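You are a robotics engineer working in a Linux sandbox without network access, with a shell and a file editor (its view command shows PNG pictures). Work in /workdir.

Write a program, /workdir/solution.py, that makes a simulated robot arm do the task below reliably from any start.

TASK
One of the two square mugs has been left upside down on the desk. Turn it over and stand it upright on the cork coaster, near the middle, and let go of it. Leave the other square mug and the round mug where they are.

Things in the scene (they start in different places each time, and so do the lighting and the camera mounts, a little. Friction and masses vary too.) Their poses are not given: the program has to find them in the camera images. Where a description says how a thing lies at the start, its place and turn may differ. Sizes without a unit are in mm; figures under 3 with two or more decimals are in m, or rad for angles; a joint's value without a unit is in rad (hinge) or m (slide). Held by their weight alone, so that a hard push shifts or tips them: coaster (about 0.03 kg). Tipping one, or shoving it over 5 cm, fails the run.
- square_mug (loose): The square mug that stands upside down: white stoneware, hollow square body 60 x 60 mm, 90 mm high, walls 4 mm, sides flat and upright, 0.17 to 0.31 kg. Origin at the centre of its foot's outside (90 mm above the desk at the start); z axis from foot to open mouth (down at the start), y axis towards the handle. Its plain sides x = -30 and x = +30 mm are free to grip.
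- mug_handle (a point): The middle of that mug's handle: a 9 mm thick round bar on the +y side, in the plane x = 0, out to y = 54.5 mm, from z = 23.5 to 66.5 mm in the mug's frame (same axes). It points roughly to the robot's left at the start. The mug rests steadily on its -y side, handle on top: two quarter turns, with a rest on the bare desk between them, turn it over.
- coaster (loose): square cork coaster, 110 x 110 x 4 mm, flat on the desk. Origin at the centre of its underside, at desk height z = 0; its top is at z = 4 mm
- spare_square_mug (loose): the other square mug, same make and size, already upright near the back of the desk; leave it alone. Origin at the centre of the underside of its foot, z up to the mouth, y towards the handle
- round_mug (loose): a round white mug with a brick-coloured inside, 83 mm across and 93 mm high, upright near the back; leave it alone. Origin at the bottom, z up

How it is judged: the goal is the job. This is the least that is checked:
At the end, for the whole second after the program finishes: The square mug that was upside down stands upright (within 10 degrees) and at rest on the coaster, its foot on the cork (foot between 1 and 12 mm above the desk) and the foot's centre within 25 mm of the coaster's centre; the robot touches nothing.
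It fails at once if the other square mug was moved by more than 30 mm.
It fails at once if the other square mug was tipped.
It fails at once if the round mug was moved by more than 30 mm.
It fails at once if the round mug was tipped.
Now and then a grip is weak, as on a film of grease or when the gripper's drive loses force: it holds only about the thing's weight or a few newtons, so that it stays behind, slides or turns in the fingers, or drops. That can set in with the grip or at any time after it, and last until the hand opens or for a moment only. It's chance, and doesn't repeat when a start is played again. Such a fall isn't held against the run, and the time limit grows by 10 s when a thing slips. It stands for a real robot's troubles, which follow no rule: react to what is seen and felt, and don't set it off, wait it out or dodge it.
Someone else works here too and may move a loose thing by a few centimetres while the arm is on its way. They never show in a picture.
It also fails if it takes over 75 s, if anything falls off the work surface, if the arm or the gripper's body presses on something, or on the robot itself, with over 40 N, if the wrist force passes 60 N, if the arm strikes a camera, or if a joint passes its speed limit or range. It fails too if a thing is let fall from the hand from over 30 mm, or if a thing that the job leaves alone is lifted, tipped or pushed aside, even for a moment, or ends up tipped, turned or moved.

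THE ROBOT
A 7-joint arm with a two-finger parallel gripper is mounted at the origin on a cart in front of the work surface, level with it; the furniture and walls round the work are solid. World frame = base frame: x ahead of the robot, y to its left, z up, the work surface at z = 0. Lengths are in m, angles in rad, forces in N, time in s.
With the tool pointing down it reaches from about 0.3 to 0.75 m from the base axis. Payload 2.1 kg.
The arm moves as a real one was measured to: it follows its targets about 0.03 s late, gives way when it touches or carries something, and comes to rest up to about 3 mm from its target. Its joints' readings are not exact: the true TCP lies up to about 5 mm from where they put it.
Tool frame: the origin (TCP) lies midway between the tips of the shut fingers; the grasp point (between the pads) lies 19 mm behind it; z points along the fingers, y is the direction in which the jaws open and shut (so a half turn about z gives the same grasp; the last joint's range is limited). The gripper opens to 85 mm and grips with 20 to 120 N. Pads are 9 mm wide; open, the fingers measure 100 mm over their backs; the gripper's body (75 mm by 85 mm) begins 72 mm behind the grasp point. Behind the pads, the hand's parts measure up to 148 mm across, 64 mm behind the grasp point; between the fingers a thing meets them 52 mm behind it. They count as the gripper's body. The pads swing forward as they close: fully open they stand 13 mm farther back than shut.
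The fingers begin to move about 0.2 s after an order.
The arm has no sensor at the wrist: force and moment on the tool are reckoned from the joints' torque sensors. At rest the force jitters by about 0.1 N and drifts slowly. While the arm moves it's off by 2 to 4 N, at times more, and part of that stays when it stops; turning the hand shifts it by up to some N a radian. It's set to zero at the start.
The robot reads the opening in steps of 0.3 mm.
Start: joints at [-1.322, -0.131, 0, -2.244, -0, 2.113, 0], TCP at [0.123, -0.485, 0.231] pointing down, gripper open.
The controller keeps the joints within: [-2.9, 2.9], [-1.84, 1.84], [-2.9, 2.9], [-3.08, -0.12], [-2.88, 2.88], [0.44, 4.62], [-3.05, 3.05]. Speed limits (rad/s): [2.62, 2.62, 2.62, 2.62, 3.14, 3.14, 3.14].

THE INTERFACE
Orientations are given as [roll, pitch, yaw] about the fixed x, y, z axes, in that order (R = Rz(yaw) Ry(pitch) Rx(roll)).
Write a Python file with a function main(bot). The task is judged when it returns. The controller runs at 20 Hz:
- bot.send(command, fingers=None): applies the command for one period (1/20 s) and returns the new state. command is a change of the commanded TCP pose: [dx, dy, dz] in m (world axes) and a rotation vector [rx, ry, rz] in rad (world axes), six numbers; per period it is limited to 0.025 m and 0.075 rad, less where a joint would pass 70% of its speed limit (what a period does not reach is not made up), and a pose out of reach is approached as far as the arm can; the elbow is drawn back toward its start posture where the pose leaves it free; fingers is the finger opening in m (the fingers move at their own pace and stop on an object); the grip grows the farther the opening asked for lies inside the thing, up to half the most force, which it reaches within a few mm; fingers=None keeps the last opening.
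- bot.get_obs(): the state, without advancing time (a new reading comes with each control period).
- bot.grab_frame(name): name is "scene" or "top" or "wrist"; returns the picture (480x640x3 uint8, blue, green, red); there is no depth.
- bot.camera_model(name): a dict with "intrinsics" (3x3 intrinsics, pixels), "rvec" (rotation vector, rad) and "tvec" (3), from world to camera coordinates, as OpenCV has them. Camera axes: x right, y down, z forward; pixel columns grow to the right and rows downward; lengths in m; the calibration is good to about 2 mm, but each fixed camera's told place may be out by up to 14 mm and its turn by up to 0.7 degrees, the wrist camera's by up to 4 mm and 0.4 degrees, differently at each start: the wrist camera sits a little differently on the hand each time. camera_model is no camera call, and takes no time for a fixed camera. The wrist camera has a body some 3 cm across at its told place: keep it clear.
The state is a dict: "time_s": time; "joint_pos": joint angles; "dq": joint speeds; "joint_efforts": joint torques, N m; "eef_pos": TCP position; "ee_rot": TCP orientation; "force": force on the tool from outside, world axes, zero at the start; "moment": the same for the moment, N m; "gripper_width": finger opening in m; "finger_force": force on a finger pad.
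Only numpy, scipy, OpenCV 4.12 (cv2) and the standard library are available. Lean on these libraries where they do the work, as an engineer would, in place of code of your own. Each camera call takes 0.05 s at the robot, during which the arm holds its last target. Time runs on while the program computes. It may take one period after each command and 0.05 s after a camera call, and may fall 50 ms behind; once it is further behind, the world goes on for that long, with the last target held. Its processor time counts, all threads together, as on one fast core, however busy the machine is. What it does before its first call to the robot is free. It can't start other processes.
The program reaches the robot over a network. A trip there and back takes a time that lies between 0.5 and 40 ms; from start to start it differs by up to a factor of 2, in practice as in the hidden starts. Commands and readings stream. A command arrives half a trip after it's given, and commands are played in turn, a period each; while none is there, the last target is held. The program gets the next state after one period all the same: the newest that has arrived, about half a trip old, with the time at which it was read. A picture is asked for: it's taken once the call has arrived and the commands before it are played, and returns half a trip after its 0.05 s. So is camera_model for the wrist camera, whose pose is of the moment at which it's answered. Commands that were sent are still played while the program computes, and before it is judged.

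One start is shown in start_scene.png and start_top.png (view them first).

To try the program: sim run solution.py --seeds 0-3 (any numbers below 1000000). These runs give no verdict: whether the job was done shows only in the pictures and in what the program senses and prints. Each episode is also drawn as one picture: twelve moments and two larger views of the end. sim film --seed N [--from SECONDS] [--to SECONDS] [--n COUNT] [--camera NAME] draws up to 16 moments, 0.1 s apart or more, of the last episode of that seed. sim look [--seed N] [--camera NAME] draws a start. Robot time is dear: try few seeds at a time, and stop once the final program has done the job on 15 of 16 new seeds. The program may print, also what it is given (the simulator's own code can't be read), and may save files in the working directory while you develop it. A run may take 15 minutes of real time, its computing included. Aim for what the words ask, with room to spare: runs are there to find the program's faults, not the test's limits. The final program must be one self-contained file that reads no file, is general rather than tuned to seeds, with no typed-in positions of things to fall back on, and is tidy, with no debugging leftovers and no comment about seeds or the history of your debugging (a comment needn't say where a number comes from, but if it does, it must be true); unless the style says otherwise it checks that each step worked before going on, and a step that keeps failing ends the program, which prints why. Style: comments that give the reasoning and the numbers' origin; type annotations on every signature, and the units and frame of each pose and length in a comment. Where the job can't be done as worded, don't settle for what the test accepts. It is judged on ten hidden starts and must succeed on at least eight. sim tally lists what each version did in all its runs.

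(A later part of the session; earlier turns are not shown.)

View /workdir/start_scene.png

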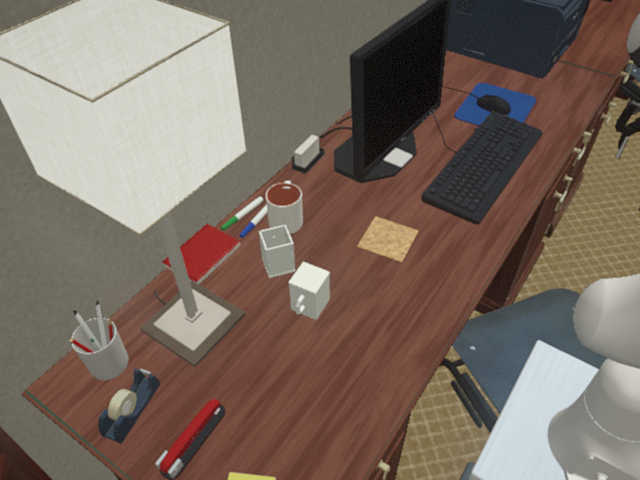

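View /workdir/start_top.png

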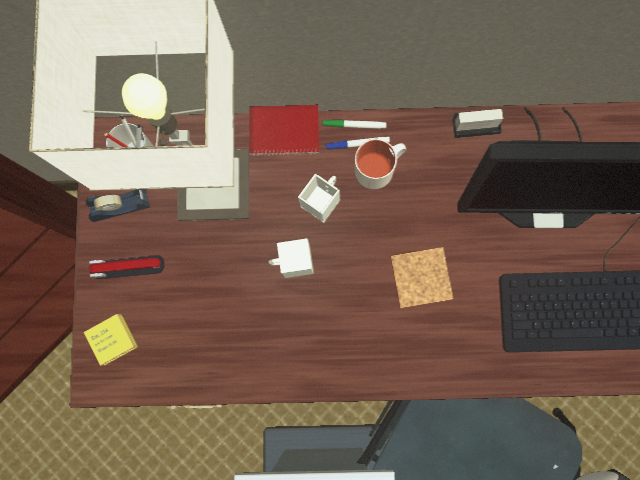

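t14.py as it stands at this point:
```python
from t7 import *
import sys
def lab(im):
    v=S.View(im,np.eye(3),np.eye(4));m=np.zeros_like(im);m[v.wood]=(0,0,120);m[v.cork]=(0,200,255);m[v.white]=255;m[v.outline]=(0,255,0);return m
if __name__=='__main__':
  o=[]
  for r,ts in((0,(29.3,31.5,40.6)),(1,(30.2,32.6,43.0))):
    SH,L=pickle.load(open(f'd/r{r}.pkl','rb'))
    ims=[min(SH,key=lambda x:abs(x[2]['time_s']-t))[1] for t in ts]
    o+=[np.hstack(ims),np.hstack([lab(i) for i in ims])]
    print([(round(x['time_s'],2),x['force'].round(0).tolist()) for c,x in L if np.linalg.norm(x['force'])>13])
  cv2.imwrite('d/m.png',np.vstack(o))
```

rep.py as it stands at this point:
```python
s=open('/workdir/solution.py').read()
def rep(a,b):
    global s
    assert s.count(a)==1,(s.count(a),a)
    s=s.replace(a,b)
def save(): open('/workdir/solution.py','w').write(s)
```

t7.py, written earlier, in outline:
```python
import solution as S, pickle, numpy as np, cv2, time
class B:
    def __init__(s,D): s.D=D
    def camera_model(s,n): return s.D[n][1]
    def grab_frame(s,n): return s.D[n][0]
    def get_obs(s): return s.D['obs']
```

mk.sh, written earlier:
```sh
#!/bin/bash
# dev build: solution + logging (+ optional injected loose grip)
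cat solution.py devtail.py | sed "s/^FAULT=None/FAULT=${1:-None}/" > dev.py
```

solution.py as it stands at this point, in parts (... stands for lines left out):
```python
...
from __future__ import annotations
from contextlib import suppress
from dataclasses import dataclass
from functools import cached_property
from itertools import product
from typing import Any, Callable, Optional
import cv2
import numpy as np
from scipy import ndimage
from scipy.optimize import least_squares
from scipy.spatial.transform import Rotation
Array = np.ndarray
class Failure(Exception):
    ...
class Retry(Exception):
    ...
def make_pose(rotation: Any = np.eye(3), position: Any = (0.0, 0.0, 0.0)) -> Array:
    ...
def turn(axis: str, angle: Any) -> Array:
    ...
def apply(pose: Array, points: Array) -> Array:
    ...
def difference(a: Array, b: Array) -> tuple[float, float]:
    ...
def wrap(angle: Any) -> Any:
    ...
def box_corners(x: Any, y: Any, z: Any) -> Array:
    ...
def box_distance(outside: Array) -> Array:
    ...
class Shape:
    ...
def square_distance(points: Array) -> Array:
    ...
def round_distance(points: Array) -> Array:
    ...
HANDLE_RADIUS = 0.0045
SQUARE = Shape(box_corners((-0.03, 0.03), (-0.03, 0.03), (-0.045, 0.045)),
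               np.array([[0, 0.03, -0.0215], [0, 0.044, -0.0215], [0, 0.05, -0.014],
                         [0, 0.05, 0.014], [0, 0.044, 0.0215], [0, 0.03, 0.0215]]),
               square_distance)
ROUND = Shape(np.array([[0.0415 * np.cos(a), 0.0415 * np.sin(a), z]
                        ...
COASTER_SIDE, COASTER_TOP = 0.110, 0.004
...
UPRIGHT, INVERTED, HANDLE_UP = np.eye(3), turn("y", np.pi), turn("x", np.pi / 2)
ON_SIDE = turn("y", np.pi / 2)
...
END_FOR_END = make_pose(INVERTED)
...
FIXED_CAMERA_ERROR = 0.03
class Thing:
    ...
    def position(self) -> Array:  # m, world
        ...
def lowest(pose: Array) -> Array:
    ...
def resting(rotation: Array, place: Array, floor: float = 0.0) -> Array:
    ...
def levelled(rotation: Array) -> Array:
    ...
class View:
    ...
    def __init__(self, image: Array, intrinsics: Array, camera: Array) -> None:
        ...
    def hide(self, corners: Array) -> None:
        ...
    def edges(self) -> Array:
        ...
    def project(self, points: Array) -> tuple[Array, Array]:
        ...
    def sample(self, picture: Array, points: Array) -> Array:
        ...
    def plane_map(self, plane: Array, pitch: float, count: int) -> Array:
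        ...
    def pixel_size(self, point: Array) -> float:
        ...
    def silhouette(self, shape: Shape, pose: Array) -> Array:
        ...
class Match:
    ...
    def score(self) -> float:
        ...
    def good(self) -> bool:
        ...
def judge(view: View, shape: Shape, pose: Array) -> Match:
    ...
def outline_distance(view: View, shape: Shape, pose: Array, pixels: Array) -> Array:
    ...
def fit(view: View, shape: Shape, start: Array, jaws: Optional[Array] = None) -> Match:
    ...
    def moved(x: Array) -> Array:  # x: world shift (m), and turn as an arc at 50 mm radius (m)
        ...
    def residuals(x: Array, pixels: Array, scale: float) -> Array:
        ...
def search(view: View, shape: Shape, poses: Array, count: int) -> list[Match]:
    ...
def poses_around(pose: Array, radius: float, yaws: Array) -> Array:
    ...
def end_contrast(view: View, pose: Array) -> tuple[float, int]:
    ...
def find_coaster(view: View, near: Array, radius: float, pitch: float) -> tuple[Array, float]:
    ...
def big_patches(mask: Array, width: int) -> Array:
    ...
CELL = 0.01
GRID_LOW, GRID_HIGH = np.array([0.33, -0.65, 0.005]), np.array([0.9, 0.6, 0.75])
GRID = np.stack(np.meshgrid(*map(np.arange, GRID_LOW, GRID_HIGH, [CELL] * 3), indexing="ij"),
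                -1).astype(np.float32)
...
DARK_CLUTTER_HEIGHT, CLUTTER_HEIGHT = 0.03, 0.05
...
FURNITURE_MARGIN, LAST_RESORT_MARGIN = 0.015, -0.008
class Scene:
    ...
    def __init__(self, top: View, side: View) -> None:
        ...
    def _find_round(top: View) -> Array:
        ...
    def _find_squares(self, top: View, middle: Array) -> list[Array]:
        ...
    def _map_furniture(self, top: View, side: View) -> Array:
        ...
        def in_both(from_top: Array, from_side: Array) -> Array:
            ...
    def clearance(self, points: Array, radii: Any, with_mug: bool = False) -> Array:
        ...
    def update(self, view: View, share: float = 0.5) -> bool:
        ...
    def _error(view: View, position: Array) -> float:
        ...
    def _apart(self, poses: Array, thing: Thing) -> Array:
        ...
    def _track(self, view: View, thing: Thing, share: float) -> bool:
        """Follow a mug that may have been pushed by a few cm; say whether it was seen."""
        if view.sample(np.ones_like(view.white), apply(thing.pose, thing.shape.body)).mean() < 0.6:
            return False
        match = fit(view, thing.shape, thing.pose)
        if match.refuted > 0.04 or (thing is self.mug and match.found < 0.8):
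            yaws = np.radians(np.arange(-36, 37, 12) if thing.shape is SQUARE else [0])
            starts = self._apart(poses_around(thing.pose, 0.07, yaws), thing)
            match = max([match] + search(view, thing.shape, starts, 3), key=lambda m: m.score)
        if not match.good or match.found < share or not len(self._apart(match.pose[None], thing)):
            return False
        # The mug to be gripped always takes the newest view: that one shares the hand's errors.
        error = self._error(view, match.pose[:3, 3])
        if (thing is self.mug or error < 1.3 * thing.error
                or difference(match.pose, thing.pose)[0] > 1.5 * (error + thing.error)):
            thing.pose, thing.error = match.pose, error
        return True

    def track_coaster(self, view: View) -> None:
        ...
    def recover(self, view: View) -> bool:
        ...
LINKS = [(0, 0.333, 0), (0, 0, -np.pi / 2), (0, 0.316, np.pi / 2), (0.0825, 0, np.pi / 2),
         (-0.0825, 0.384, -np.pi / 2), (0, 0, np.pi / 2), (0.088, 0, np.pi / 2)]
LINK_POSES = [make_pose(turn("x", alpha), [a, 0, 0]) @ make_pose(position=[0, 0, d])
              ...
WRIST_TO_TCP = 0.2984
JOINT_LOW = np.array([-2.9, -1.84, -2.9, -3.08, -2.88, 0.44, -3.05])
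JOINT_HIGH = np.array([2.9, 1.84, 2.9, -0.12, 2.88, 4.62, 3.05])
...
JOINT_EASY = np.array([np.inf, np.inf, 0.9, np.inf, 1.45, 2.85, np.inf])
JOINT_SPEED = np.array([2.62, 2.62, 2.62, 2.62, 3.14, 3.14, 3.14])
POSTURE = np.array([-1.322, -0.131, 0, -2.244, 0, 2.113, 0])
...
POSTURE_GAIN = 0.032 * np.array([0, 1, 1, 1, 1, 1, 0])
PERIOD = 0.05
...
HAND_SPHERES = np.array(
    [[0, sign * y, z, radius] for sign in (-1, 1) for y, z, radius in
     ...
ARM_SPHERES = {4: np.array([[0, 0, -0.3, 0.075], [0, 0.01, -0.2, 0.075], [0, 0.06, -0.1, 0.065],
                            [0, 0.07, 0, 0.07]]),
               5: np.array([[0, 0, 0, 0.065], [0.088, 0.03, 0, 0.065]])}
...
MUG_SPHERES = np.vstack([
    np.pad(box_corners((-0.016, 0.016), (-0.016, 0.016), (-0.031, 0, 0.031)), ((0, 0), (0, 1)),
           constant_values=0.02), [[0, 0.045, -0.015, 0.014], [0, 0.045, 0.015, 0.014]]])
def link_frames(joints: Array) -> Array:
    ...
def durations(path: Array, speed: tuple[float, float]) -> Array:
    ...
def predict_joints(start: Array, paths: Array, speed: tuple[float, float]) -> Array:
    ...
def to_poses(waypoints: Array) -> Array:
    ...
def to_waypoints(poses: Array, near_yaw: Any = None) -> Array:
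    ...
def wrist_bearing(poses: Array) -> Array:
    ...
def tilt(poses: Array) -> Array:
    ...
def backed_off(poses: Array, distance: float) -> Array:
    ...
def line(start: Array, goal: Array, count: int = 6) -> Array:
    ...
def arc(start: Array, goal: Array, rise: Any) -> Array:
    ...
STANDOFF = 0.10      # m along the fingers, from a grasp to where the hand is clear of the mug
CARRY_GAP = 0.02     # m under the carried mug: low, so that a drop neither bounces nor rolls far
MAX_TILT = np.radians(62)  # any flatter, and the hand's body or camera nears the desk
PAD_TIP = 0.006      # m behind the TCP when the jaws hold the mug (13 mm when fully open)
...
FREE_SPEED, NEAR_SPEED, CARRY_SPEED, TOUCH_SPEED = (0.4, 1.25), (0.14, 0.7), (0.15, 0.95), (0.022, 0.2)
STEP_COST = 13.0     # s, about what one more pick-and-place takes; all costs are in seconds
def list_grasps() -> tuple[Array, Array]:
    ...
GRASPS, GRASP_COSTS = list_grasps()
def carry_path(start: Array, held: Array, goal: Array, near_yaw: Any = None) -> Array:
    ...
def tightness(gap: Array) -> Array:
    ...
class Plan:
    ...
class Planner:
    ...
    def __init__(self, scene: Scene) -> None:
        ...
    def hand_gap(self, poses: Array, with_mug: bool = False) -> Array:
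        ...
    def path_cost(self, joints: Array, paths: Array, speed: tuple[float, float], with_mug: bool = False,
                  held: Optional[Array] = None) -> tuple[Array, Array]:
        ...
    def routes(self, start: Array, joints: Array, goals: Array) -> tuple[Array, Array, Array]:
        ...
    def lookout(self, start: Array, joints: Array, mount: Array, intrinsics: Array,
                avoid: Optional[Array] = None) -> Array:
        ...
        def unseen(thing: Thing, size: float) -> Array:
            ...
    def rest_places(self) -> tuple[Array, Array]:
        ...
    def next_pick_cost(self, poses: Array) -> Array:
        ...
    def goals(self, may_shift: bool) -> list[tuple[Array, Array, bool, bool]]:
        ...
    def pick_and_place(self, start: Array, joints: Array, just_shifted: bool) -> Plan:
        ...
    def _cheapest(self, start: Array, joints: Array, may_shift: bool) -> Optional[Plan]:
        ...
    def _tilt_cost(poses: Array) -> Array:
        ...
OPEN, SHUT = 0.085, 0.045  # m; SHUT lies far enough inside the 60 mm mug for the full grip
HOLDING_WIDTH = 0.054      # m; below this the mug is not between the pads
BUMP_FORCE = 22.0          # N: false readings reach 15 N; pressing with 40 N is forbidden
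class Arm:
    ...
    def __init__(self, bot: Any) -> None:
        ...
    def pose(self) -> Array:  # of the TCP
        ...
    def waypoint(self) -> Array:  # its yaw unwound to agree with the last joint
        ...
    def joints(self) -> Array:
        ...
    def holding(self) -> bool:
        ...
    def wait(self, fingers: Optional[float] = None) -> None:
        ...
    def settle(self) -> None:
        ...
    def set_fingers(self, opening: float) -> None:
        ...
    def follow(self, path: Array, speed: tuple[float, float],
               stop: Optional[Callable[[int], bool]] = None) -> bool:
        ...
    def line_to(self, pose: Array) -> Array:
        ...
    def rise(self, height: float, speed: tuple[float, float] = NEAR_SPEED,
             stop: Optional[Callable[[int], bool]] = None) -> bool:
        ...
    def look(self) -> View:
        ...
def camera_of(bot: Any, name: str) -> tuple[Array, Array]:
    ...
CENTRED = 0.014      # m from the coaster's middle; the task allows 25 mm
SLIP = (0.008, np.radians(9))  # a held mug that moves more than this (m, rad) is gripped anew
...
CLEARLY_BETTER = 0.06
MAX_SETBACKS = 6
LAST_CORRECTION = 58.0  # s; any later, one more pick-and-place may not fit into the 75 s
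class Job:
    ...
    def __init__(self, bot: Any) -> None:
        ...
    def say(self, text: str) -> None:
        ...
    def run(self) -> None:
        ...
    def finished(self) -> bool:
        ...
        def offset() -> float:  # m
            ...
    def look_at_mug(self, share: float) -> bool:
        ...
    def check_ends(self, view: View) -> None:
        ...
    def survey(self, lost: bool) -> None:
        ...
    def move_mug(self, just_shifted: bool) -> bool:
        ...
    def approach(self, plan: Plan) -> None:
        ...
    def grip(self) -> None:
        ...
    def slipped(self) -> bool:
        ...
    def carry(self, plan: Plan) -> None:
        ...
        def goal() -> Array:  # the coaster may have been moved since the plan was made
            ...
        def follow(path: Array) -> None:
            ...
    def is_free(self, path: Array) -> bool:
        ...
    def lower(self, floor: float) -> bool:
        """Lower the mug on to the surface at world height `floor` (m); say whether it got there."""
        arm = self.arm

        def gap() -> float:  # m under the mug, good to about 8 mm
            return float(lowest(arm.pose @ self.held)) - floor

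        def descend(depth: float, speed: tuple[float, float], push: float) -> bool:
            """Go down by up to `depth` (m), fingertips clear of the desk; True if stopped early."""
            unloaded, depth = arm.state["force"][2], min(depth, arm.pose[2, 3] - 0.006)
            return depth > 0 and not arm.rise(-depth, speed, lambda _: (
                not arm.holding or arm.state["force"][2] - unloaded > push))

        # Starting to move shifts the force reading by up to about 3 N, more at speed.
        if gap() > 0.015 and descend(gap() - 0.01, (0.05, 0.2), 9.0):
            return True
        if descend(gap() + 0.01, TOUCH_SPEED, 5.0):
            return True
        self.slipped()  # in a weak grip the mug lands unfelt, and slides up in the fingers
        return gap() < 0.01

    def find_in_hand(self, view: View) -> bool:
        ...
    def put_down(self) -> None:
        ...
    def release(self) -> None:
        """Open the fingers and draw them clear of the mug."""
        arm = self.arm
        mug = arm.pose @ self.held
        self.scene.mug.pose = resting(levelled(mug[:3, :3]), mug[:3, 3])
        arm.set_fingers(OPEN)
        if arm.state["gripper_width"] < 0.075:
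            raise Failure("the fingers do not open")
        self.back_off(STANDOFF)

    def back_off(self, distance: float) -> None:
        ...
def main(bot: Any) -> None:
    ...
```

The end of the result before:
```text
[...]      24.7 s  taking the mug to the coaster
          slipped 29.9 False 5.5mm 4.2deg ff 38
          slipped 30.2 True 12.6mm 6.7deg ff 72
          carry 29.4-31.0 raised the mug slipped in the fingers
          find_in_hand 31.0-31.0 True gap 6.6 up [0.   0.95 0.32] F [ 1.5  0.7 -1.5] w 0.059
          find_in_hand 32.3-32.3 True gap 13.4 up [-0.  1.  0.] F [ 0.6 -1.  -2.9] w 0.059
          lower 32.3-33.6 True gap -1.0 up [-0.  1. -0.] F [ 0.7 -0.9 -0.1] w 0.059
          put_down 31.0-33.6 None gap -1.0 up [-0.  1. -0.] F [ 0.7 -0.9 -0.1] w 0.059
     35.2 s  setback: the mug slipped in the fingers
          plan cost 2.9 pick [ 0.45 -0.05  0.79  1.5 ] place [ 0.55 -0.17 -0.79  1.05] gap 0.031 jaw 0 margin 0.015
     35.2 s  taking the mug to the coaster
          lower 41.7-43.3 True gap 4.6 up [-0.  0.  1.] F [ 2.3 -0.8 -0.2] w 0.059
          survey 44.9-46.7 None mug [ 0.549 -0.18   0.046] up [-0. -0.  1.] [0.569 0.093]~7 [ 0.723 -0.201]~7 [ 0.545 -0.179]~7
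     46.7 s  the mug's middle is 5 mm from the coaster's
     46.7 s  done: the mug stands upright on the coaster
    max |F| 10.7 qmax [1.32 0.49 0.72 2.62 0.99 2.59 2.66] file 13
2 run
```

```bash
cd /workdir; sed -i 's/descend(gap() + 0.01, TOUCH/descend(gap() + 0.012, TOUCH/' solution.py; ./mk.sh; cat >> dev.py <<'E'
_g=Planner.goals
def _g2(self,may):
    global HANDLE_UP
    if self.scene.mug.pose[2,2]<-.7:
        h=HANDLE_UP;HANDLE_UP=ON_SIDE
        try: return _g(self,False)
        finally: HANDLE_UP=h
    return _g(self,may)
Planner.goals=_g2
_r=Job.release;_n=[0]
def _r2(self):
    _r(self);_n[0]+=1
    if _n[0]==1:
        m=self.scene.mug;m.pose=resting(m.pose[:3,:3]@turn('z',1.57),m.position+[.03,.04,0])
Job.release=_r2
_c=Job.carry;_k=[0]
def _c2(self,plan):
    if plan.on_coaster and not _k[0]:
        _k[0]=1;self.scene.coaster.pose=make_pose(position=[-.02,.03,0])@self.scene.coaster.pose
    _c(self,plan);print('coaster',self.scene.coaster.position)
Job.carry=_c2
E
sim run dev.py --seeds 3-3 | grep -vE "printed"
```

```text
seed 3: ran (30.56 s, 1.88 s of it while the program computed)
  peaks (forces smoothed over 0.04 s; joint_speed as a share of its limit): {'wrist_N': 7.59, 'joint_speed': 0.59}; upsets: ['square_mug was moved 25 mm at 2.0 s']
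          survey 0.0-2.7 None mug [ 0.468 -0.029  0.048] up [-0.  0. -1.] [ 0.742 -0.038]~7 [ 0.737 -0.162]~7 [ 0.498 -0.195]~7
          plan cost 35.9 pick [ 0.48 -0.03  0.79 -0.11] place [ 0.43 -0.02 -0.79 -1.75] gap 0.069 jaw 1 margin -0.008
      2.7 s  laying the mug on its side
          look_at_mug 5.0-5.0 True mug [ 0.469 -0.027  0.046] up [-0.  0. -1.] [ 0.742 -0.038]~7 [ 0.737 -0.162]~7 [ 0.498 -0.193]~7
          look_at_mug 5.9-5.9 True mug [ 0.469 -0.027  0.047] up [-0.  0. -1.] [ 0.742 -0.038]~7 [ 0.737 -0.162]~7 [ 0.498 -0.193]~7
          grip 6.9-7.4 None held [ 0.0044 -0.0002  0.0201] mount [-0.0656 -0.0215 -0.1715]
          carry 7.4-11.6 None 
    coaster [ 0.49837365 -0.19305778  0.004     ]
          lower 11.6-13.1 True gap 3.2 up [-1.   -0.   -0.01] F [-1.1 -0.5 -2.4] w 0.057
          look_at_mug 14.7-14.7 True mug [ 0.428 -0.039  0.032] up [-0.  1.  0.] [ 0.742 -0.038]~7 [ 0.737 -0.162]~7 [ 0.498 -0.193]~7
          plan cost 3.6 pick [ 0.43 -0.03  0.79 -1.76] place [ 0.5  -0.2  -0.79 -1.57] gap 0.074 jaw 0 margin 0.015
     14.7 s  taking the mug to the coaster
          look_at_mug 17.2-17.2 True mug [ 0.425 -0.043  0.03 ] up [-0.  1.  0.] [ 0.742 -0.038]~7 [ 0.737 -0.162]~7 [ 0.498 -0.193]~7
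          look_at_mug 18.1-18.1 True mug [ 0.425 -0.043  0.031] up [-0.  1.  0.] [ 0.742 -0.038]~7 [ 0.737 -0.162]~7 [ 0.498 -0.193]~7
          grip 19.0-19.5 None held [ 0.0012  0.     -0.0056] mount [-0.0656 -0.0226 -0.1715]
          carry 19.5-23.9 None 
    coaster [ 0.5000857  -0.18804951  0.004     ]
          lower 23.9-25.3 True gap 8.7 up [-0.  0.  1.] F [-1.   0.7 -1.3] w 0.059
          look_at_mug 26.9-26.9 True mug [ 0.501 -0.188  0.051] up [-0. -0.  1.] [ 0.742 -0.038]~7 [ 0.737 -0.162]~7 [ 0.5   -0.188]~8
          survey 26.9-28.6 None mug [ 0.5   -0.192  0.047] up [0. 0. 1.] [ 0.742 -0.038]~7 [ 0.737 -0.161]~6 [ 0.498 -0.192]~7
     28.6 s  the mug's middle is 1 mm from the coaster's
     28.6 s  done: the mug stands upright on the coaster
    max |F| 12.5 qmax [1.32 0.99 0.56 2.66 1.12 2.61 2.64] file 14
seed 3 drawn, picture: /workdir/pics/film_26_3.png
1 run
```

```bash
cd /workdir; python3 -c "
from t14 import *
SH,L=pickle.load(open('d/r14.pkl','rb'))
W=[x for x in SH if x[0]=='wrist']
ims=[cv2.resize(min(W,key=lambda x:abs(x[2]['time_s']-t))[1],(480,360)) for t in (5,7.4,11.6,14.7,17.2,18.1,19.5,28.6)]
cv2.imwrite('d/m.png',np.vstack([np.hstack(ims[:4]),np.hstack(ims[4:])]))
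print([(round(o['time_s'],2),o['force'].round(0).tolist(),round(o['gripper_width'],3)) for c,o in L if 18.2<o['time_s']<19.6])"
```

View /workdir/d/m.png

```text
[(18.23, [1.0, -2.0, 0.0], 0.085), (18.28, [1.0, -3.0, 1.0], 0.085), (18.33, [1.0, -3.0, 1.0], 0.085), (18.38, [1.0, -3.0, 1.0], 0.085), (18.43, [1.0, -4.0, -0.0], 0.085), (18.48, [-0.0, -3.0, -1.0], 0.085), (18.53, [0.0, -3.0, -1.0], 0.085), (18.58, [-0.0, -2.0, -1.0], 0.085), (18.63, [0.0, -1.0, -1.0], 0.085), (18.68, [-0.0, 0.0, -2.0], 0.085), (18.73, [-0.0, -1.0, -1.0], 0.085), (18.78, [-0.0, -1.0, -2.0], 0.085), (18.83, [0.0, -1.0, 1.0], 0.085), (18.88, [-0.0, -1.0, 1.0], 0.085), (18.93, [-0.0, -2.0, 1.0], 0.085), (18.98, [-1.0, -2.0, 1.0], 0.085), (19.03, [-1.0, -2.0, 1.0], 0.085), (19.08, [-1.0, -2.0, 1.0], 0.085), (19.13, [-1.0, -2.0, 1.0], 0.085), (19.18, [-1.0, -2.0, 1.0], 0.085), (19.23, [-1.0, -2.0, 1.0], 0.085), (19.28, [1.0, -2.0, 5.0], 0.08), (19.33, [0.0, -2.0, -0.0], 0.073), (19.38, [0.0, -2.0, -0.0], 0.065), (19.43, [-1.0, 1.0, 8.0], 0.059), (19.48, [-0.0, -2.0, -3.0], 0.059), (19.53, [0.0, -3.0, 1.0], 0.059)]
```

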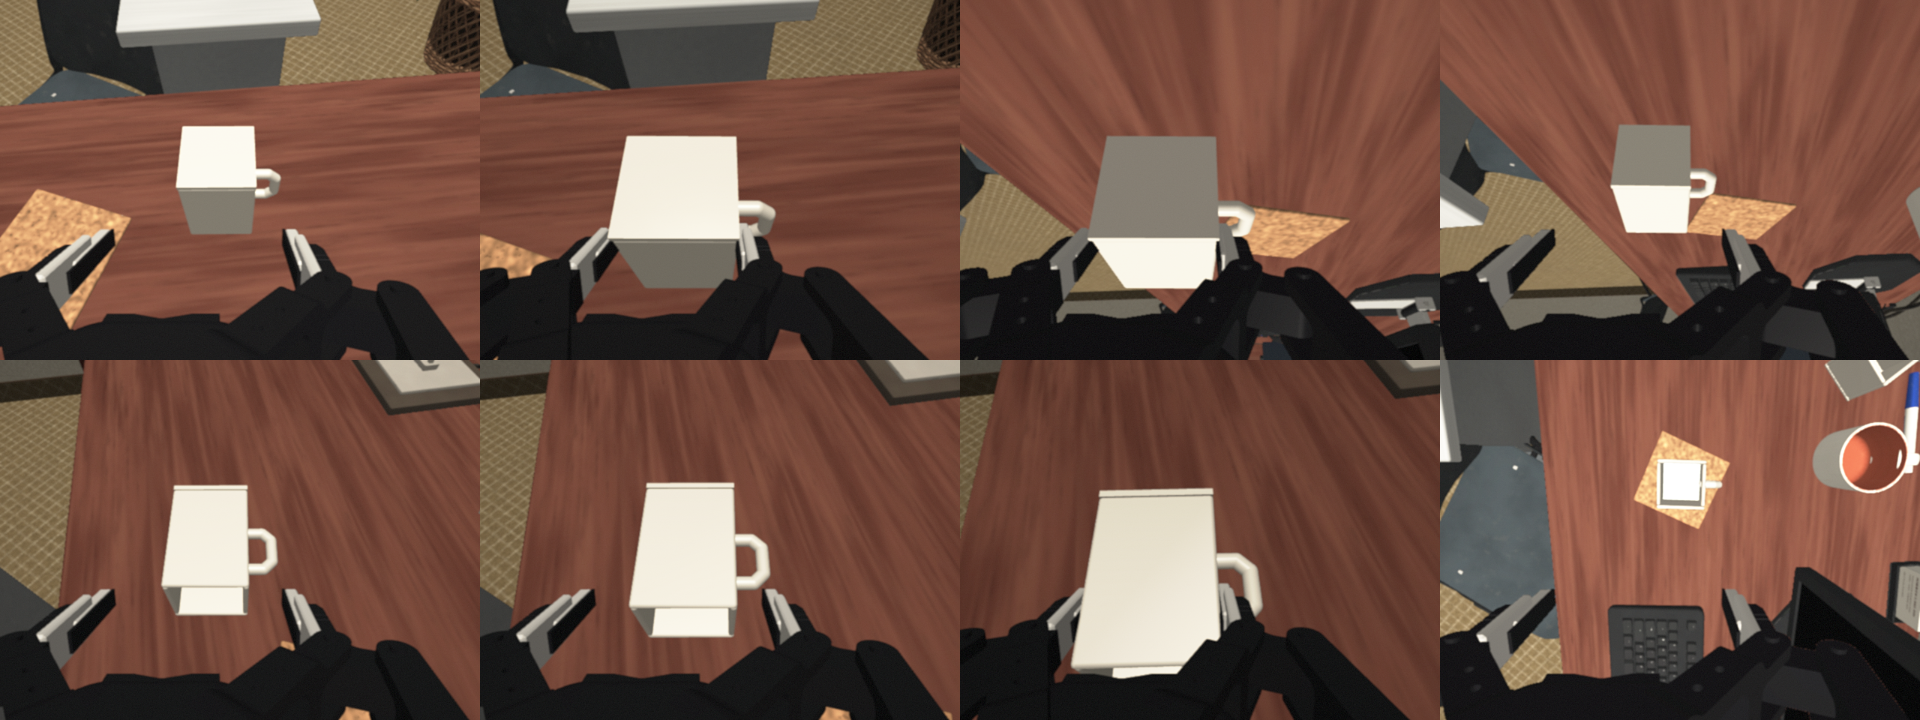

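```bash
cd /workdir; python3 - <<'E'
from rep import *
rep('''            return False
        # The mug to be gripped always''','''            return False
        if thing is self.mug:  # the body looks the same after a quarter turn: check the handle's side
            turned = match.pose @ make_pose(turn("z", np.pi / 2 * np.arange(1, 4)))
            other = max((judge(view, SQUARE, pose) for pose in turned if lowest(pose) > -0.012),
                        key=lambda m: m.score)
            if other.score > match.score + 0.03:
                match = other
        # The mug to be gripped always''')
rep('''        arm.set_fingers(OPEN)
        if arm.state["gripper_width"] < 0.075:
            raise Failure("the fingers do not open")
''','''        for _ in range(4):
            arm.set_fingers(OPEN)
            if arm.state["gripper_width"] > 0.075:
                break
        else:
            raise Failure("the fingers do not open")
''')
save()
E
cat > t18.py <<'E'
from t7 import *
import glob
class WB:
    def grab_frame(s,n): return s.im
b=B(pickle.load(open('d/p0.pkl','rb')));arm=S.Arm(b);arm.bot=WB();sc=S.Scene(*load(0)[1])
sc.spare.pose[:2,3]=[.742,-.038]
SH,L=pickle.load(open('d/r14.pkl','rb'));W=[x for x in SH if x[0]=='wrist']
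for t in (5,14.7,17.2,18.1,26.9,28.6):
    x=min(W,key=lambda x:abs(x[2]['time_s']-t));arm.state=x[2];arm.bot.im=x[1];v=arm.look()
    sc.mug.pose=S.resting(S.INVERTED,np.array([.47,-.03]) if t<20 else np.array([.5,-.19]));t0=time.process_time();r=sc.recover(v);t0=time.process_time()-t0
    P=sc.mug.pose;print(t,r,round(t0,2),P[2,:3],P[:3,3],[round(S.judge(v,S.SQUARE,P@S.make_pose(S.turn('z',k*np.pi/2))).score,2) for k in range(4)],end=' ')
    for k in (1,3):
        sc.mug.pose=S.resting(P[:3,:3]@S.turn('z',k*np.pi/2),P[:3,3]);sc.mug.pose[2,3]=P[2,3];print(sc._track(v,sc.mug,.45),round(S.difference(sc.mug.pose,P)[1],2),end=' ')
    print()
E
python3 t18.py; sed -n 1,520p solution.py
```

```bash
cd /workdir; sed -n '521,960p' solution.py
```

```bash
cd /workdir; sed -n '961,$p' solution.py; awk 'length>110' solution.py | wc -l
```

```text
5 True 0.26 [-0.  0. -1.] [ 0.469 -0.027  0.046] [0.99, 0.76, 0.54, 0.96] True 0.0 True 1.57 
14.7 True 0.32 [ 1.  0. -0.] [ 0.429 -0.04   0.032] [0.83, 0.96, 0.54, 0.77] True 1.57 True 0.0 
17.2 True 0.29 [-0.  1. -0.] [ 0.425 -0.043  0.03 ] [0.96, 0.65, 0.96, 0.47] True 0.0 False 1.57 
18.1 True 0.3 [-0.  1. -0.] [ 0.426 -0.043  0.031] [0.97, 0.74, 0.97, 0.48] True 0.0 False 1.57 
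26.9 True 0.31 [-0.  0. -1.] [ 0.5   -0.188  0.051] [0.75, 0.46, 0.75, 0.24] True 3.13 False 1.57 
28.6 True 0.3 [-0.  0. -1.] [ 0.498 -0.193  0.047] [0.98, 0.57, 0.53, 0.47] True 0.01 False 1.57 
"""Turn the upside-down square mug over and stand it on the coaster.

The hand cannot reach round the mug at desk level, so the mug gets two quarter turns, with a
rest on its side between them. The program is a loop: see how the mug lies, plan the best
pick-and-place from there, carry it out under the eye of the wrist camera. The same loop
first shifts a hemmed-in mug into the open, recovers from a slip, and re-centres the mug.

Conventions: lengths in m, angles in rad, forces in N, times in s.
  pose       4x4 matrix, in the world frame unless a comment names another.
  waypoint   TCP [x, y, z, roll, pitch, yaw] in the world frame; roll is near pi, and at
             roll = pi the jaws are level whatever the pitch and yaw.
  mug frame  axes as in the task (z to the mouth, y to the handle), but with the origin at
             the middle of the body, 45 mm from the foot.
"""
from __future__ import annotations

from contextlib import suppress
from dataclasses import dataclass
from functools import cached_property
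from itertools import product
from typing import Any, Callable, Optional

import cv2
import numpy as np
from scipy import ndimage
from scipy.optimize import least_squares
from scipy.spatial.transform import Rotation

Array = np.ndarray


class Failure(Exception):
    """The job cannot go on; the message says why."""


class Retry(Exception):
    """A step did not work, but the hand is empty and the step can be planned anew."""


# ---------------------------------------------------------------------------- geometry

def make_pose(rotation: Any = np.eye(3), position: Any = (0.0, 0.0, 0.0)) -> Array:
    """Pose(s) from rotation matrices and positions (m); leading axes broadcast."""
    rotation, position = np.asarray(rotation), np.asarray(position)
    pose = np.zeros(np.broadcast_shapes(rotation.shape[:-2], position.shape[:-1]) + (4, 4))
    pose[..., :3, :3], pose[..., :3, 3], pose[..., 3, 3] = rotation, position, 1.0
    return pose


def turn(axis: str, angle: Any) -> Array:
    """Rotation matrices about one coordinate axis; the result has the shape of `angle`."""
    vectors = np.reshape(angle, (-1, 1)) * np.eye(3)["xyz".index(axis)]
    return Rotation.from_rotvec(vectors).as_matrix().reshape(np.shape(angle) + (3, 3))


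def apply(pose: Array, points: Array) -> Array:
    """Points (n, 3; m) given in the frame of `pose`, expressed in its parent frame."""
    return points @ np.swapaxes(pose[..., :3, :3], -1, -2) + pose[..., None, :3, 3]


def difference(a: Array, b: Array) -> tuple[float, float]:
    """Distance (m) and angle (rad) between two poses in the same frame."""
    angle = Rotation.from_matrix(a[:3, :3].T @ b[:3, :3]).magnitude()
    return float(np.linalg.norm(a[:3, 3] - b[:3, 3])), float(angle)


def wrap(angle: Any) -> Any:
    """The same angle in [-pi, pi)."""
    return (angle + np.pi) % (2 * np.pi) - np.pi


def box_corners(x: Any, y: Any, z: Any) -> Array:
    """All points (m) with coordinates taken from the three lists."""
    return np.array(list(product(x, y, z)), dtype=float)


def box_distance(outside: Array) -> Array:
    """Signed distance (m) to a box, given how far a point lies outside each pair of faces."""
    return np.linalg.norm(np.maximum(outside, 0), axis=-1) + np.minimum(outside.max(-1), 0)


# ---------------------------------------------------------------------------- the things

@dataclass(frozen=True)
class Shape:
    """A mug's geometry, in m, in its own frame (origin at the middle of the body)."""
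    body: Array                         # corners of the convex body
    handle: Array                       # centre line of the handle; may be empty
    distance: Callable[[Array], Array]  # signed distance from points to the surface


def square_distance(points: Array) -> Array:
    """Signed distance (m) from points (mug frame) to the body or a box round the handle."""
    return np.minimum(box_distance(abs(points) - [0.03, 0.03, 0.045]),
                      box_distance(abs(points - [0, 0.042, 0]) - [0.0045, 0.0125, 0.026]))


def round_distance(points: Array) -> Array:
    """Signed distance (m) from points (round mug's frame) to its cylinder."""
    radial = np.linalg.norm(points[..., :2], axis=-1)
    return box_distance(np.stack([radial - 0.0415, abs(points[..., 2]) - 0.0465], -1))


# Sizes are the task's; the rounding of the handle's corners is judged from pictures.
HANDLE_RADIUS = 0.0045
SQUARE = Shape(box_corners((-0.03, 0.03), (-0.03, 0.03), (-0.045, 0.045)),
               np.array([[0, 0.03, -0.0215], [0, 0.044, -0.0215], [0, 0.05, -0.014],
                         [0, 0.05, 0.014], [0, 0.044, 0.0215], [0, 0.03, 0.0215]]),
               square_distance)
ROUND = Shape(np.array([[0.0415 * np.cos(a), 0.0415 * np.sin(a), z]
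                        for a in np.arange(16) * np.pi / 8 for z in (-0.0465, 0.0465)]),
              np.zeros((0, 3)), round_distance)
COASTER_SIDE, COASTER_TOP = 0.110, 0.004

# The ways the square mug can rest (world orientation, up to a turn about the vertical).
UPRIGHT, INVERTED, HANDLE_UP = np.eye(3), turn("y", np.pi), turn("x", np.pi / 2)
ON_SIDE = turn("y", np.pi / 2)
# This half turn swaps mouth and foot, and leaves the outline as it is.
END_FOR_END = make_pose(INVERTED)

# How wrong a position (m) from a fixed camera alone may be: 14 mm, and 0.7 degrees at 1.4 m.
FIXED_CAMERA_ERROR = 0.03


@dataclass
class Thing:
    pose: Array                    # middle of a mug's body, or of the coaster's top
    shape: Optional[Shape] = None  # None for the coaster
    error: float = FIXED_CAMERA_ERROR  # m, how far off the position may be

    @property
    def position(self) -> Array:  # m, world
        return self.pose[:3, 3]


def lowest(pose: Array) -> Array:
    """World height (m) of the square mug's lowest point at the given pose(s)."""
    return apply(pose, np.vstack([SQUARE.body, SQUARE.handle]))[..., 2].min(-1)


def resting(rotation: Array, place: Array, floor: float = 0.0) -> Array:
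    """Square mug pose(s) with its middle over `place` (world x, y) and touching `floor` (z)."""
    pose = make_pose(rotation, np.concatenate([place[..., :2], 0 * place[..., :1]], -1))
    pose[..., 2, 3] = floor - lowest(pose)
    return pose


def levelled(rotation: Array) -> Array:
    """The nearest world orientation in which the mug rests on a face (not on its handle)."""
    ups = np.array([[0, 0, 1], [0, 0, -1], [0, 1, 0], [1, 0, 0], [-1, 0, 0]]) @ rotation.T
    correction = Rotation.align_vectors([[0, 0, 1]], [ups[np.argmax(ups[:, 2])]])[0]
    return correction.as_matrix() @ rotation


# ---------------------------------------------------------------------------- vision

class View:
    """A picture, sorted by colour into materials, with the camera's pose."""

    def __init__(self, image: Array, intrinsics: Array, camera: Array) -> None:
        self.intrinsics, self.camera = intrinsics, camera  # camera: its pose in the world
        self.from_world = np.linalg.inv(camera)
        blue, green, red = cv2.split(cv2.GaussianBlur(image, (5, 5), 0.8).astype(np.float32) + 4)
        self.blue, self.brightness, self.red = blue, green, red
        # Log colour ratios do not depend on shading, and taking them relative to the desk's
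        # removes the tint of the light. In sample pictures the desk lies near (0.45, 0.2);
        # relative to it stoneware lies near (-0.43, -0.13), cork near (-0.2, 0.2) and the
        # round mug's inside near (0.27, 0.19). The limits run between these clusters.
        a, b = cv2.log(red / green), cv2.log(green / blue)
        few_a, few_b = a[::4, ::4], b[::4, ::4]
        desk = (abs(few_a - 0.45) < 0.15) & (abs(few_b - 0.2) < 0.18)
        a -= np.median(few_a[desk]) if desk.sum() > 500 else 0.45
        b -= np.median(few_b[desk]) if desk.sum() > 500 else 0.2
        lit = red > 45
        cork = lit & (b > 0.11) & (b < 0.4) & (a < -0.09) & ((a > -0.29) | (red > 235))
        self.cork = cv2.morphologyEx(np.uint8(cork), cv2.MORPH_OPEN, np.ones((3, 3))) > 0
        self.wood = lit & ~cork & (a > -0.22) & (a < 0.13) & (abs(b) < 0.16)
        self.white = (green > 58) & (a <= -0.22) & (a > -0.7) & (b < 0.08) & (b > -0.42)
        self.black = (green < 75) & (a <= -0.22)
        self.brick = lit & (a > 0.13) & (a < 0.5) & (b > 0.07) & (b < 0.4)
        # A mug's outline is trusted only against desk or cork: anything else may hide it.
        # Up to 4 pixels of mixed colour may lie between.
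        self.ground = self.wood | self.cork
        inner = cv2.erode(np.uint8(self.white), cv2.getStructuringElement(cv2.MORPH_CROSS, (3, 3)))
        self.outline = (self.white & (inner == 0)
                        & (cv2.dilate(np.uint8(self.ground), np.ones((9, 9))) > 0))

    def hide(self, corners: Array) -> None:
        """Draw no conclusions on mugs from pixels that a convex thing (world corners, m) covers."""
        shown = self.silhouette(Shape(corners, np.zeros((0, 3)), square_distance), np.eye(4)) == 0
        self.white &= shown
        self.ground &= shown
        self.outline &= shown

    @cached_property
    def edges(self) -> Array:
        """Points (column, row) on the seen outlines, to a fraction of a pixel.

        A colour limit puts the edge a pixel or two off, by an amount that depends on the
        background. So each point is moved along the normal to where the colour is half way.
        """
        rows, columns = (index[::2] for index in np.nonzero(self.outline))
        soft = cv2.GaussianBlur(np.float32(self.white), (7, 7), 0)
        normals = -np.column_stack([cv2.Sobel(soft, -1, *order)[rows, columns] for order in ((1, 0), (0, 1))])
        normals /= np.linalg.norm(normals, axis=1, keepdims=True) + 1e-6
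        points = np.column_stack([columns, rows])
        across = points[:, None] + np.arange(-3, 6)[:, None] * normals[:, None]
        red, blue = (ndimage.map_coordinates(channel, across.T[::-1], order=1, mode="nearest")
                     for channel in (self.red, self.blue))
        warmth = red - blue * red[0] / blue[0]  # zero on stoneware, however it is shaded
        covered = 1 - np.clip(warmth / np.maximum(warmth[-2:].mean(0), 1), 0, 1.3)
        return points + (covered[:-2].sum(0) - 3.5)[:, None] * normals

    def project(self, points: Array) -> tuple[Array, Array]:
        """Pixels (column, row) and depths (m) of world points (m)."""
        local = points @ self.from_world[:3, :3].T + self.from_world[:3, 3]
        depth = np.maximum(local[..., 2:], 0.02)
        return local[..., :2] / depth * self.intrinsics[0, 0] + self.intrinsics[:2, 2], depth[..., 0]

    def sample(self, picture: Array, points: Array) -> Array:
        """Values of `picture` where world points (m) appear; zero outside the frame."""
        pixels = np.rint(self.project(points)[0]).astype(int) + 1
        padded = np.pad(picture, 1)
        return padded[pixels[..., 1].clip(0, len(padded) - 1),
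                      pixels[..., 0].clip(0, padded.shape[1] - 1)]

    def plane_map(self, plane: Array, pitch: float, count: int) -> Array:
        """Homography to pixels from a count x count raster (`pitch` m) centred on a pose's xy plane."""
        half = pitch * (count - 1) / 2
        raster = np.array([[pitch, 0, -half], [0, pitch, -half], [0, 0, 0], [0, 0, 1]])
        return self.intrinsics @ (self.from_world @ plane @ raster)[:3]

    def pixel_size(self, point: Array) -> float:
        """Width (m) of a pixel at a world point."""
        return float(self.project(point)[1]) / self.intrinsics[0, 0]

    def silhouette(self, shape: Shape, pose: Array) -> Array:
        """Mask of the pixels that the shape would cover."""
        mask = np.zeros(self.white.shape, np.uint8)
        body, handle = (np.int32(np.rint(self.project(apply(pose, points))[0] * 8))
                        for points in (shape.body, shape.handle))
        cv2.fillConvexPoly(mask, cv2.convexHull(body), 1, shift=3)
        if len(handle):
            thickness = int(2 * HANDLE_RADIUS / self.pixel_size(pose[:3, 3])) - 1  # OpenCV adds one
            cv2.polylines(mask, [handle], False, 1, max(thickness, 1), shift=3)
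        return mask


@dataclass
class Match:
    """A pose, and the shares of its outline that the picture bears out or refutes."""
    pose: Array
    found: float    # share lying on a seen outline
    refuted: float  # share lying on bare desk or cork

    @property
    def score(self) -> float:
        return self.found - 2 * self.refuted

    @property
    def good(self) -> bool:
        # Of a held mug, the hand alone hides up to two thirds of the outline.
        return self.found > 0.2 and self.refuted < 0.15 * self.found


def judge(view: View, shape: Shape, pose: Array) -> Match:
    """Compare the outline that the shape would have at `pose` with the picture."""
    contours = cv2.findContours(view.silhouette(shape, pose), cv2.RETR_EXTERNAL,
                                cv2.CHAIN_APPROX_NONE)[0]
    if not contours:
        return Match(pose, 0.0, 0.0)
    columns, rows = np.vstack(contours)[:, 0].T
    reach = max(1, round(0.0015 / view.pixel_size(pose[:3, 3])))  # pixels in 1.5 mm
    near = cv2.dilate(np.uint8(view.outline), np.ones((2 * reach + 1,) * 2))[rows, columns] > 0
    return Match(pose, float(near.mean()), float((view.ground[rows, columns] & ~near).mean()))


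def outline_distance(view: View, shape: Shape, pose: Array, pixels: Array) -> Array:
    """Signed distance (m, at the shape's depth) from pixels to the shape's outline."""
    points, depth = view.project(apply(pose, np.vstack([shape.body, shape.handle])))
    body, handle = np.split(points, [len(shape.body)])
    size = depth.mean() / view.intrinsics[0, 0]
    hull = body[cv2.convexHull(np.float32(body), returnPoints=False)[:, 0]]
    sides = np.roll(hull, -1, 0) - hull
    normals = sides[:, ::-1] * [1, -1] / np.linalg.norm(sides, axis=1, keepdims=True)
    distance = (pixels @ normals.T - (hull * normals).sum(1)).max(1) * size
    if len(handle):
        bars, offsets = np.diff(handle, axis=0), pixels[:, None] - handle[:-1]
        along = np.clip((offsets * bars).sum(2) / ((bars ** 2).sum(1) + 1e-9), 0, 1)
        gap = np.linalg.norm(offsets - along[..., None] * bars, axis=2).min(1)
        distance = np.minimum(distance, gap * size - HANDLE_RADIUS)
    return distance


def fit(view: View, shape: Shape, start: Array, jaws: Optional[Array] = None) -> Match:
    """Refine a pose until the shape's outline lies on the seen one.

    A resting mug can shift and turn about the vertical; its height is left a little free, to
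    take up the camera's error. A held mug can shift and turn about `jaws` (world direction).
    """
    axis, stiffness = jaws, np.full(4, 0.15)  # weak springs hold what the picture leaves open
    if jaws is None:
        axis, start, stiffness = np.array([0.0, 0.0, 1.0]), start.copy(), np.full(4, 0.03)
        start[2, 3] -= apply(start, shape.body)[:, 2].min()
        stiffness[2] = 6 * view.project(start[:3, 3])[1] ** 2  # from afar, size says little of height

    def moved(x: Array) -> Array:  # x: world shift (m), and turn as an arc at 50 mm radius (m)
        return make_pose(cv2.Rodrigues(axis * x[3] / 0.05)[0] @ start[:3, :3], start[:3, 3] + x[:3])

    def residuals(x: Array, pixels: Array, scale: float) -> Array:
        miss = outline_distance(view, shape, moved(x), pixels) / scale
        # Cauchy loss against stray edges, on the pixels only so that the springs stay linear.
        return np.concatenate([scale * np.sign(miss) * np.sqrt(np.log1p(miss ** 2)), stiffness * x])

    x = np.zeros(4)
    for gate, scale in ((0.014, 0.003), (0.004, 0.0008)):  # m: coarse pass, then fine
        pixels = view.edges[abs(outline_distance(view, shape, moved(x), view.edges)) < gate]
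        if len(pixels) < 20:
            break
        x = least_squares(residuals, x, args=(pixels[::len(pixels) // 150 + 1], scale),
                          x_scale=0.005, ftol=1e-3, max_nfev=12).x
    return judge(view, shape, moved(x))


def search(view: View, shape: Shape, poses: Array, count: int) -> list[Match]:
    """Fit from the `count` distinct candidate poses that best cover white; best match first."""
    probes = np.vstack([0.9 * shape.body, shape.handle[1:-1]])
    vote = cv2.blur(np.float32(view.white | view.brick) - np.float32(view.ground), (5, 5))
    votes = view.sample(vote, apply(poses, probes)).mean(-1)
    matches = []
    while len(matches) < count and votes.size and votes.max() > 0:
        best = poses[np.argmax(votes)]
        matches.append(fit(view, shape, best))
        alike = np.einsum("nij,ij->n", poses[:, :3, :3], best[:3, :3]) > 2.5  # within 41 degrees
        votes[alike & (np.linalg.norm(poses[:, :3, 3] - best[:3, 3], axis=1) < 0.035)] = -1
    return sorted(matches, key=lambda match: -match.score)


def poses_around(pose: Array, radius: float, yaws: Array) -> Array:
    """Copies of a pose, shifted on a 10 mm grid within `radius` (m) and turned by `yaws`."""
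    steps = np.arange(-radius, radius + 1e-6, 0.01)
    shifts = box_corners(steps, steps, [0])
    shifts = shifts[np.linalg.norm(shifts, axis=1) < radius + 0.005]
    return make_pose(turn("z", yaws)[:, None] @ pose[:3, :3], pose[:3, 3] + shifts).reshape(-1, 4, 4)


def end_contrast(view: View, pose: Array) -> tuple[float, int]:
    """Contrast in the square mug's visible end, and which end: +1 mouth, -1 foot, 0 neither.

    The foot is one flat, evenly lit face; the mouth shows rim, walls and floor in several shades.
    """
    eye = apply(np.linalg.inv(pose), view.camera[None, :3, 3])[0]  # mug frame, m
    end = int(np.sign(eye[2]))
    steps = np.linspace(-0.025, 0.025, 15)
    points = apply(pose, box_corners(steps, steps, [0.045 * end]))
    shown = view.sample(view.white, points)
    if abs(eye[2]) - 0.045 < 0.4 * np.linalg.norm(eye) or shown.mean() < 0.9:
        return 0.0, 0
    dark, bright = np.percentile(view.sample(view.brightness, points)[shown], [4, 96])
    return float(1 - dark / bright), end


def find_coaster(view: View, near: Array, radius: float, pitch: float) -> tuple[Array, float]:
    """The coaster's pose within about `radius` (m) of the pose `near`, and its leeway (m).

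    Squares are scored by the cork minus the wood they cover, on a raster of `pitch` m. Where
    the coaster is partly hidden many squares score alike: the one closest to `near` is
    returned, and the leeway says how far from it the others lie (infinite if none is seen).
    """
    side = round(COASTER_SIDE / pitch) | 1
    count = side + 2 * round(radius / pitch)
    vote = np.float32(view.cork) - np.float32(view.wood)
    yaws = np.radians(np.arange(-45, 45, 3))
    planes = near @ make_pose(turn("z", yaws))
    inner = slice(side // 2, count - side // 2)
    scores = np.array([cv2.blur(cv2.warpPerspective(
        vote, view.plane_map(plane, pitch, count), (count, count),
        flags=cv2.INTER_LINEAR | cv2.WARP_INVERSE_MAP), (side, side))[inner, inner]
        for plane in planes])
    if scores.max() < 0.025:
        return near, np.inf
    # A shift of 1.5 mm that shows on one whole side costs 0.014.
    which, rows, columns = np.nonzero(scores > scores.max() - 0.014)
    shifts = (np.stack([columns, rows], 1) - (count - side) / 2) * pitch
    poses = planes[which] @ make_pose(position=np.pad(shifts, ((0, 0), (0, 1))))
    best = poses[np.argmin(np.linalg.norm(shifts, axis=1) + 0.03 * abs(yaws[which]))]
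    return best, float(np.linalg.norm(poses[:, :3, 3] - best[:3, 3], axis=1).max())


def big_patches(mask: Array, width: int) -> Array:
    """The parts of a mask in which a square of `width` pixels fits."""
    return cv2.morphologyEx(np.uint8(mask), cv2.MORPH_OPEN, np.ones((width, width))) > 0


# ---------------------------------------------------------------------------- the scene

# The space in which obstacles are mapped (world, m): the arm's reach, and room for the wrist.
CELL = 0.01
GRID_LOW, GRID_HIGH = np.array([0.33, -0.65, 0.005]), np.array([0.9, 0.6, 0.75])
GRID = np.stack(np.meshgrid(*map(np.arange, GRID_LOW, GRID_HIGH, [CELL] * 3), indexing="ij"),
                -1).astype(np.float32)
# Heights (m) of low things, judged from pictures: the dark keyboard, and the stapler and the rest.
DARK_CLUTTER_HEIGHT, CLUTTER_HEIGHT = 0.03, 0.05
# Least distance (m) from the mapped furniture; plans also pay for anything under 20 mm more.
# The map makes tall things a few cm too big, so as a last resort the margin is given up.
FURNITURE_MARGIN, LAST_RESORT_MARGIN = 0.015, -0.008


class Scene:
    """Where the mugs and the coaster are, and what else is in the way."""

    def __init__(self, top: View, side: View) -> None:
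        middle = np.array([0.57, 0.0, COASTER_TOP])  # world, m: middle of the reach in front of the robot
        coaster, leeway = find_coaster(top, make_pose(position=middle), 0.36, 0.004)
        if leeway > 0.02:
            raise Failure("the top camera shows no coaster")
        self.coaster = Thing(find_coaster(top, coaster, 0.02, 0.002)[0])
        self.round = Thing(self._find_round(top), ROUND)
        mugs = self._find_squares(top, middle)
        # The upside-down mug is the one with a plain top. One view may be flatly lit: use both.
        mugs.sort(key=lambda pose: end_contrast(top, pose)[0] + end_contrast(
            side, search(side, SQUARE, poses_around(pose, 0.05, np.zeros(1)), 1)[0].pose)[0])
        self.mug, self.spare = Thing(mugs[0] @ END_FOR_END, SQUARE), Thing(mugs[1], SQUARE)
        self.field, self.margin = self._map_furniture(top, side), FURNITURE_MARGIN

    @staticmethod
    def _find_round(top: View) -> Array:
        """Pose of the round mug, found by its brick-coloured inside."""
        places = GRID[:, :, 0].reshape(-1, 3) * [1, 1, 0] + [0, 0, 0.0465]
        brick = top.sample(cv2.blur(np.float32(top.brick), (25, 25)), places)
        guess = make_pose(position=places[np.argmax(brick)])
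        matches = search(top, ROUND, poses_around(guess, 0.03, np.zeros(1)), 2)
        if brick.max() < 0.3 or not matches:
            raise Failure("the top camera shows no round mug")
        return matches[0].pose

    def _find_squares(self, top: View, middle: Array) -> list[Array]:
        """Poses of the two square mugs, both taken as upright."""
        # Try the spots that are most like a mug: white over 50 mm, but not over 130 mm.
        small, large = (cv2.blur(np.float32(top.white), (round(width / top.pixel_size(middle)),) * 2)
                        for width in (0.05, 0.13))
        places = GRID[:, :, 0].reshape(-1, 3) * [1, 1, 0] + [0, 0, 0.045]
        likeness = top.sample(small - large, places)
        matches: list[Match] = []
        for _ in range(8):
            place = places[np.argmax(likeness)]
            likeness[np.linalg.norm(places - place, axis=1) < 0.06] = -1
            starts = poses_around(make_pose(position=place), 0.03, np.radians(np.arange(0, 360, 10)))
            starts = starts[np.linalg.norm(starts[:, :3, 3] - self.round.position, axis=1) > 0.06]
            matches += search(top, SQUARE, starts, 4)[:1]
        matches = sorted((match for match in matches if match.score > 0.5), key=lambda m: -m.score)
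        others = [m for m in matches[1:] if difference(m.pose, matches[0].pose)[0] > 0.055]
        if not others:
            raise Failure("the top camera does not show two square mugs")
        return [matches[0].pose, others[0].pose]

    def _map_furniture(self, top: View, side: View) -> Array:
        """Distance (m) from each cell of GRID to the lamp, the monitor and the clutter."""
        def in_both(from_top: Array, from_side: Array) -> Array:
            cells = top.sample(from_top, GRID)
            cells[cells] = side.sample(big_patches(from_side, 45), GRID[cells])
            return cells

        # Tall things: cells that look bright (lampshade) or black (monitor) to both cameras.
        known = sum(top.silhouette(mug.shape, mug.pose) for mug in (self.mug, self.spare, self.round))
        unknown = cv2.dilate(known, np.ones((9, 9))) == 0
        bright = [view.white & (view.brightness > 160) for view in (top, side)]
        shade = in_both(big_patches(bright[0] & unknown, 15), bright[1])
        # The keyboard is dark too, but flat: the monitor is the patch with the blackest spot.
        patches = ndimage.label(big_patches(cv2.medianBlur(np.uint8(~top.ground), 7), 21))[0]
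        blackness = top.sample((top.black & (patches > 0)) / cv2.blur(top.brightness, (21, 21)), GRID[:, :, 0])
        monitor = patches == top.sample(patches, GRID[:, :, 0]).flat[np.argmax(blackness)]
        dark = ~big_patches(side.ground | (side.brightness > 75), 15)  # glare on it is bridged
        taken = shade | in_both(monitor & (patches > 0), dark)
        if shade.any():  # the thin pole stands under the middle of the shade
            cells = GRID[shade]
            pole = (cells.min(0) + cells.max(0)) / 2
            taken |= (np.linalg.norm(GRID[..., :2] - pole[:2], axis=-1) < 0.03) & (GRID[..., 2] < pole[2])
        # Low things: whatever else covers the desk, as seen from above.
        clutter = ~top.ground & unknown
        for mask, height in ((clutter, DARK_CLUTTER_HEIGHT), (clutter & ~top.black, CLUTTER_HEIGHT)):
            layers = round(height / CELL)
            taken[:, :, :layers] |= top.sample(big_patches(mask, 5), GRID[:, :, :layers])
        return ndimage.distance_transform_edt(~taken) * CELL - CELL / 2

    def clearance(self, points: Array, radii: Any, with_mug: bool = False) -> Array:
        """Room (m) round spheres at world points, less what the obstacles' places may be off."""
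        inside = points.clip(GRID_LOW, GRID[-1, -1, -1])
        cells = np.moveaxis((inside - GRID_LOW) / CELL, -1, 0)
        mapped = ndimage.map_coordinates(self.field, cells, order=1, mode="nearest")
        furniture = np.hypot(mapped.clip(0), np.linalg.norm(points - inside, axis=-1))
        # Brushing furniture matters less than brushing a mug, so room to it counts for more.
        free = 1.5 * (furniture - radii - self.margin)
        for thing in [self.spare, self.round] + [self.mug] * with_mug:
            local = (points - thing.position) @ thing.pose[:3, :3]
            free = np.minimum(free, thing.shape.distance(local) - radii - thing.error)
        return free

    def update(self, view: View, share: float = 0.5) -> bool:
        """Track everything in a wrist picture; say whether `share` of the mug's outline was found."""
        found = self._track(view, self.mug, share)
        self._track(view, self.spare, 0.33)
        self._track(view, self.round, 0.33)
        self.track_coaster(view)
        return found

    @staticmethod
    def _error(view: View, position: Array) -> float:
        """Likely error (m) of a wrist measurement, which grows with range and slant."""
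        sight = view.camera[:3, 3] - position
        distance = np.linalg.norm(sight)
        return float((0.002 + 0.007 * distance) * distance / max(sight[2], 0.02))

    def _apart(self, poses: Array, thing: Thing) -> Array:
        """Those poses at which `thing` would not stand inside another mug."""
        for other in (self.mug, self.spare, self.round):
            if other is not thing:
                poses = poses[np.linalg.norm(poses[:, :2, 3] - other.position[:2], axis=1) > 0.058]
        return poses
```

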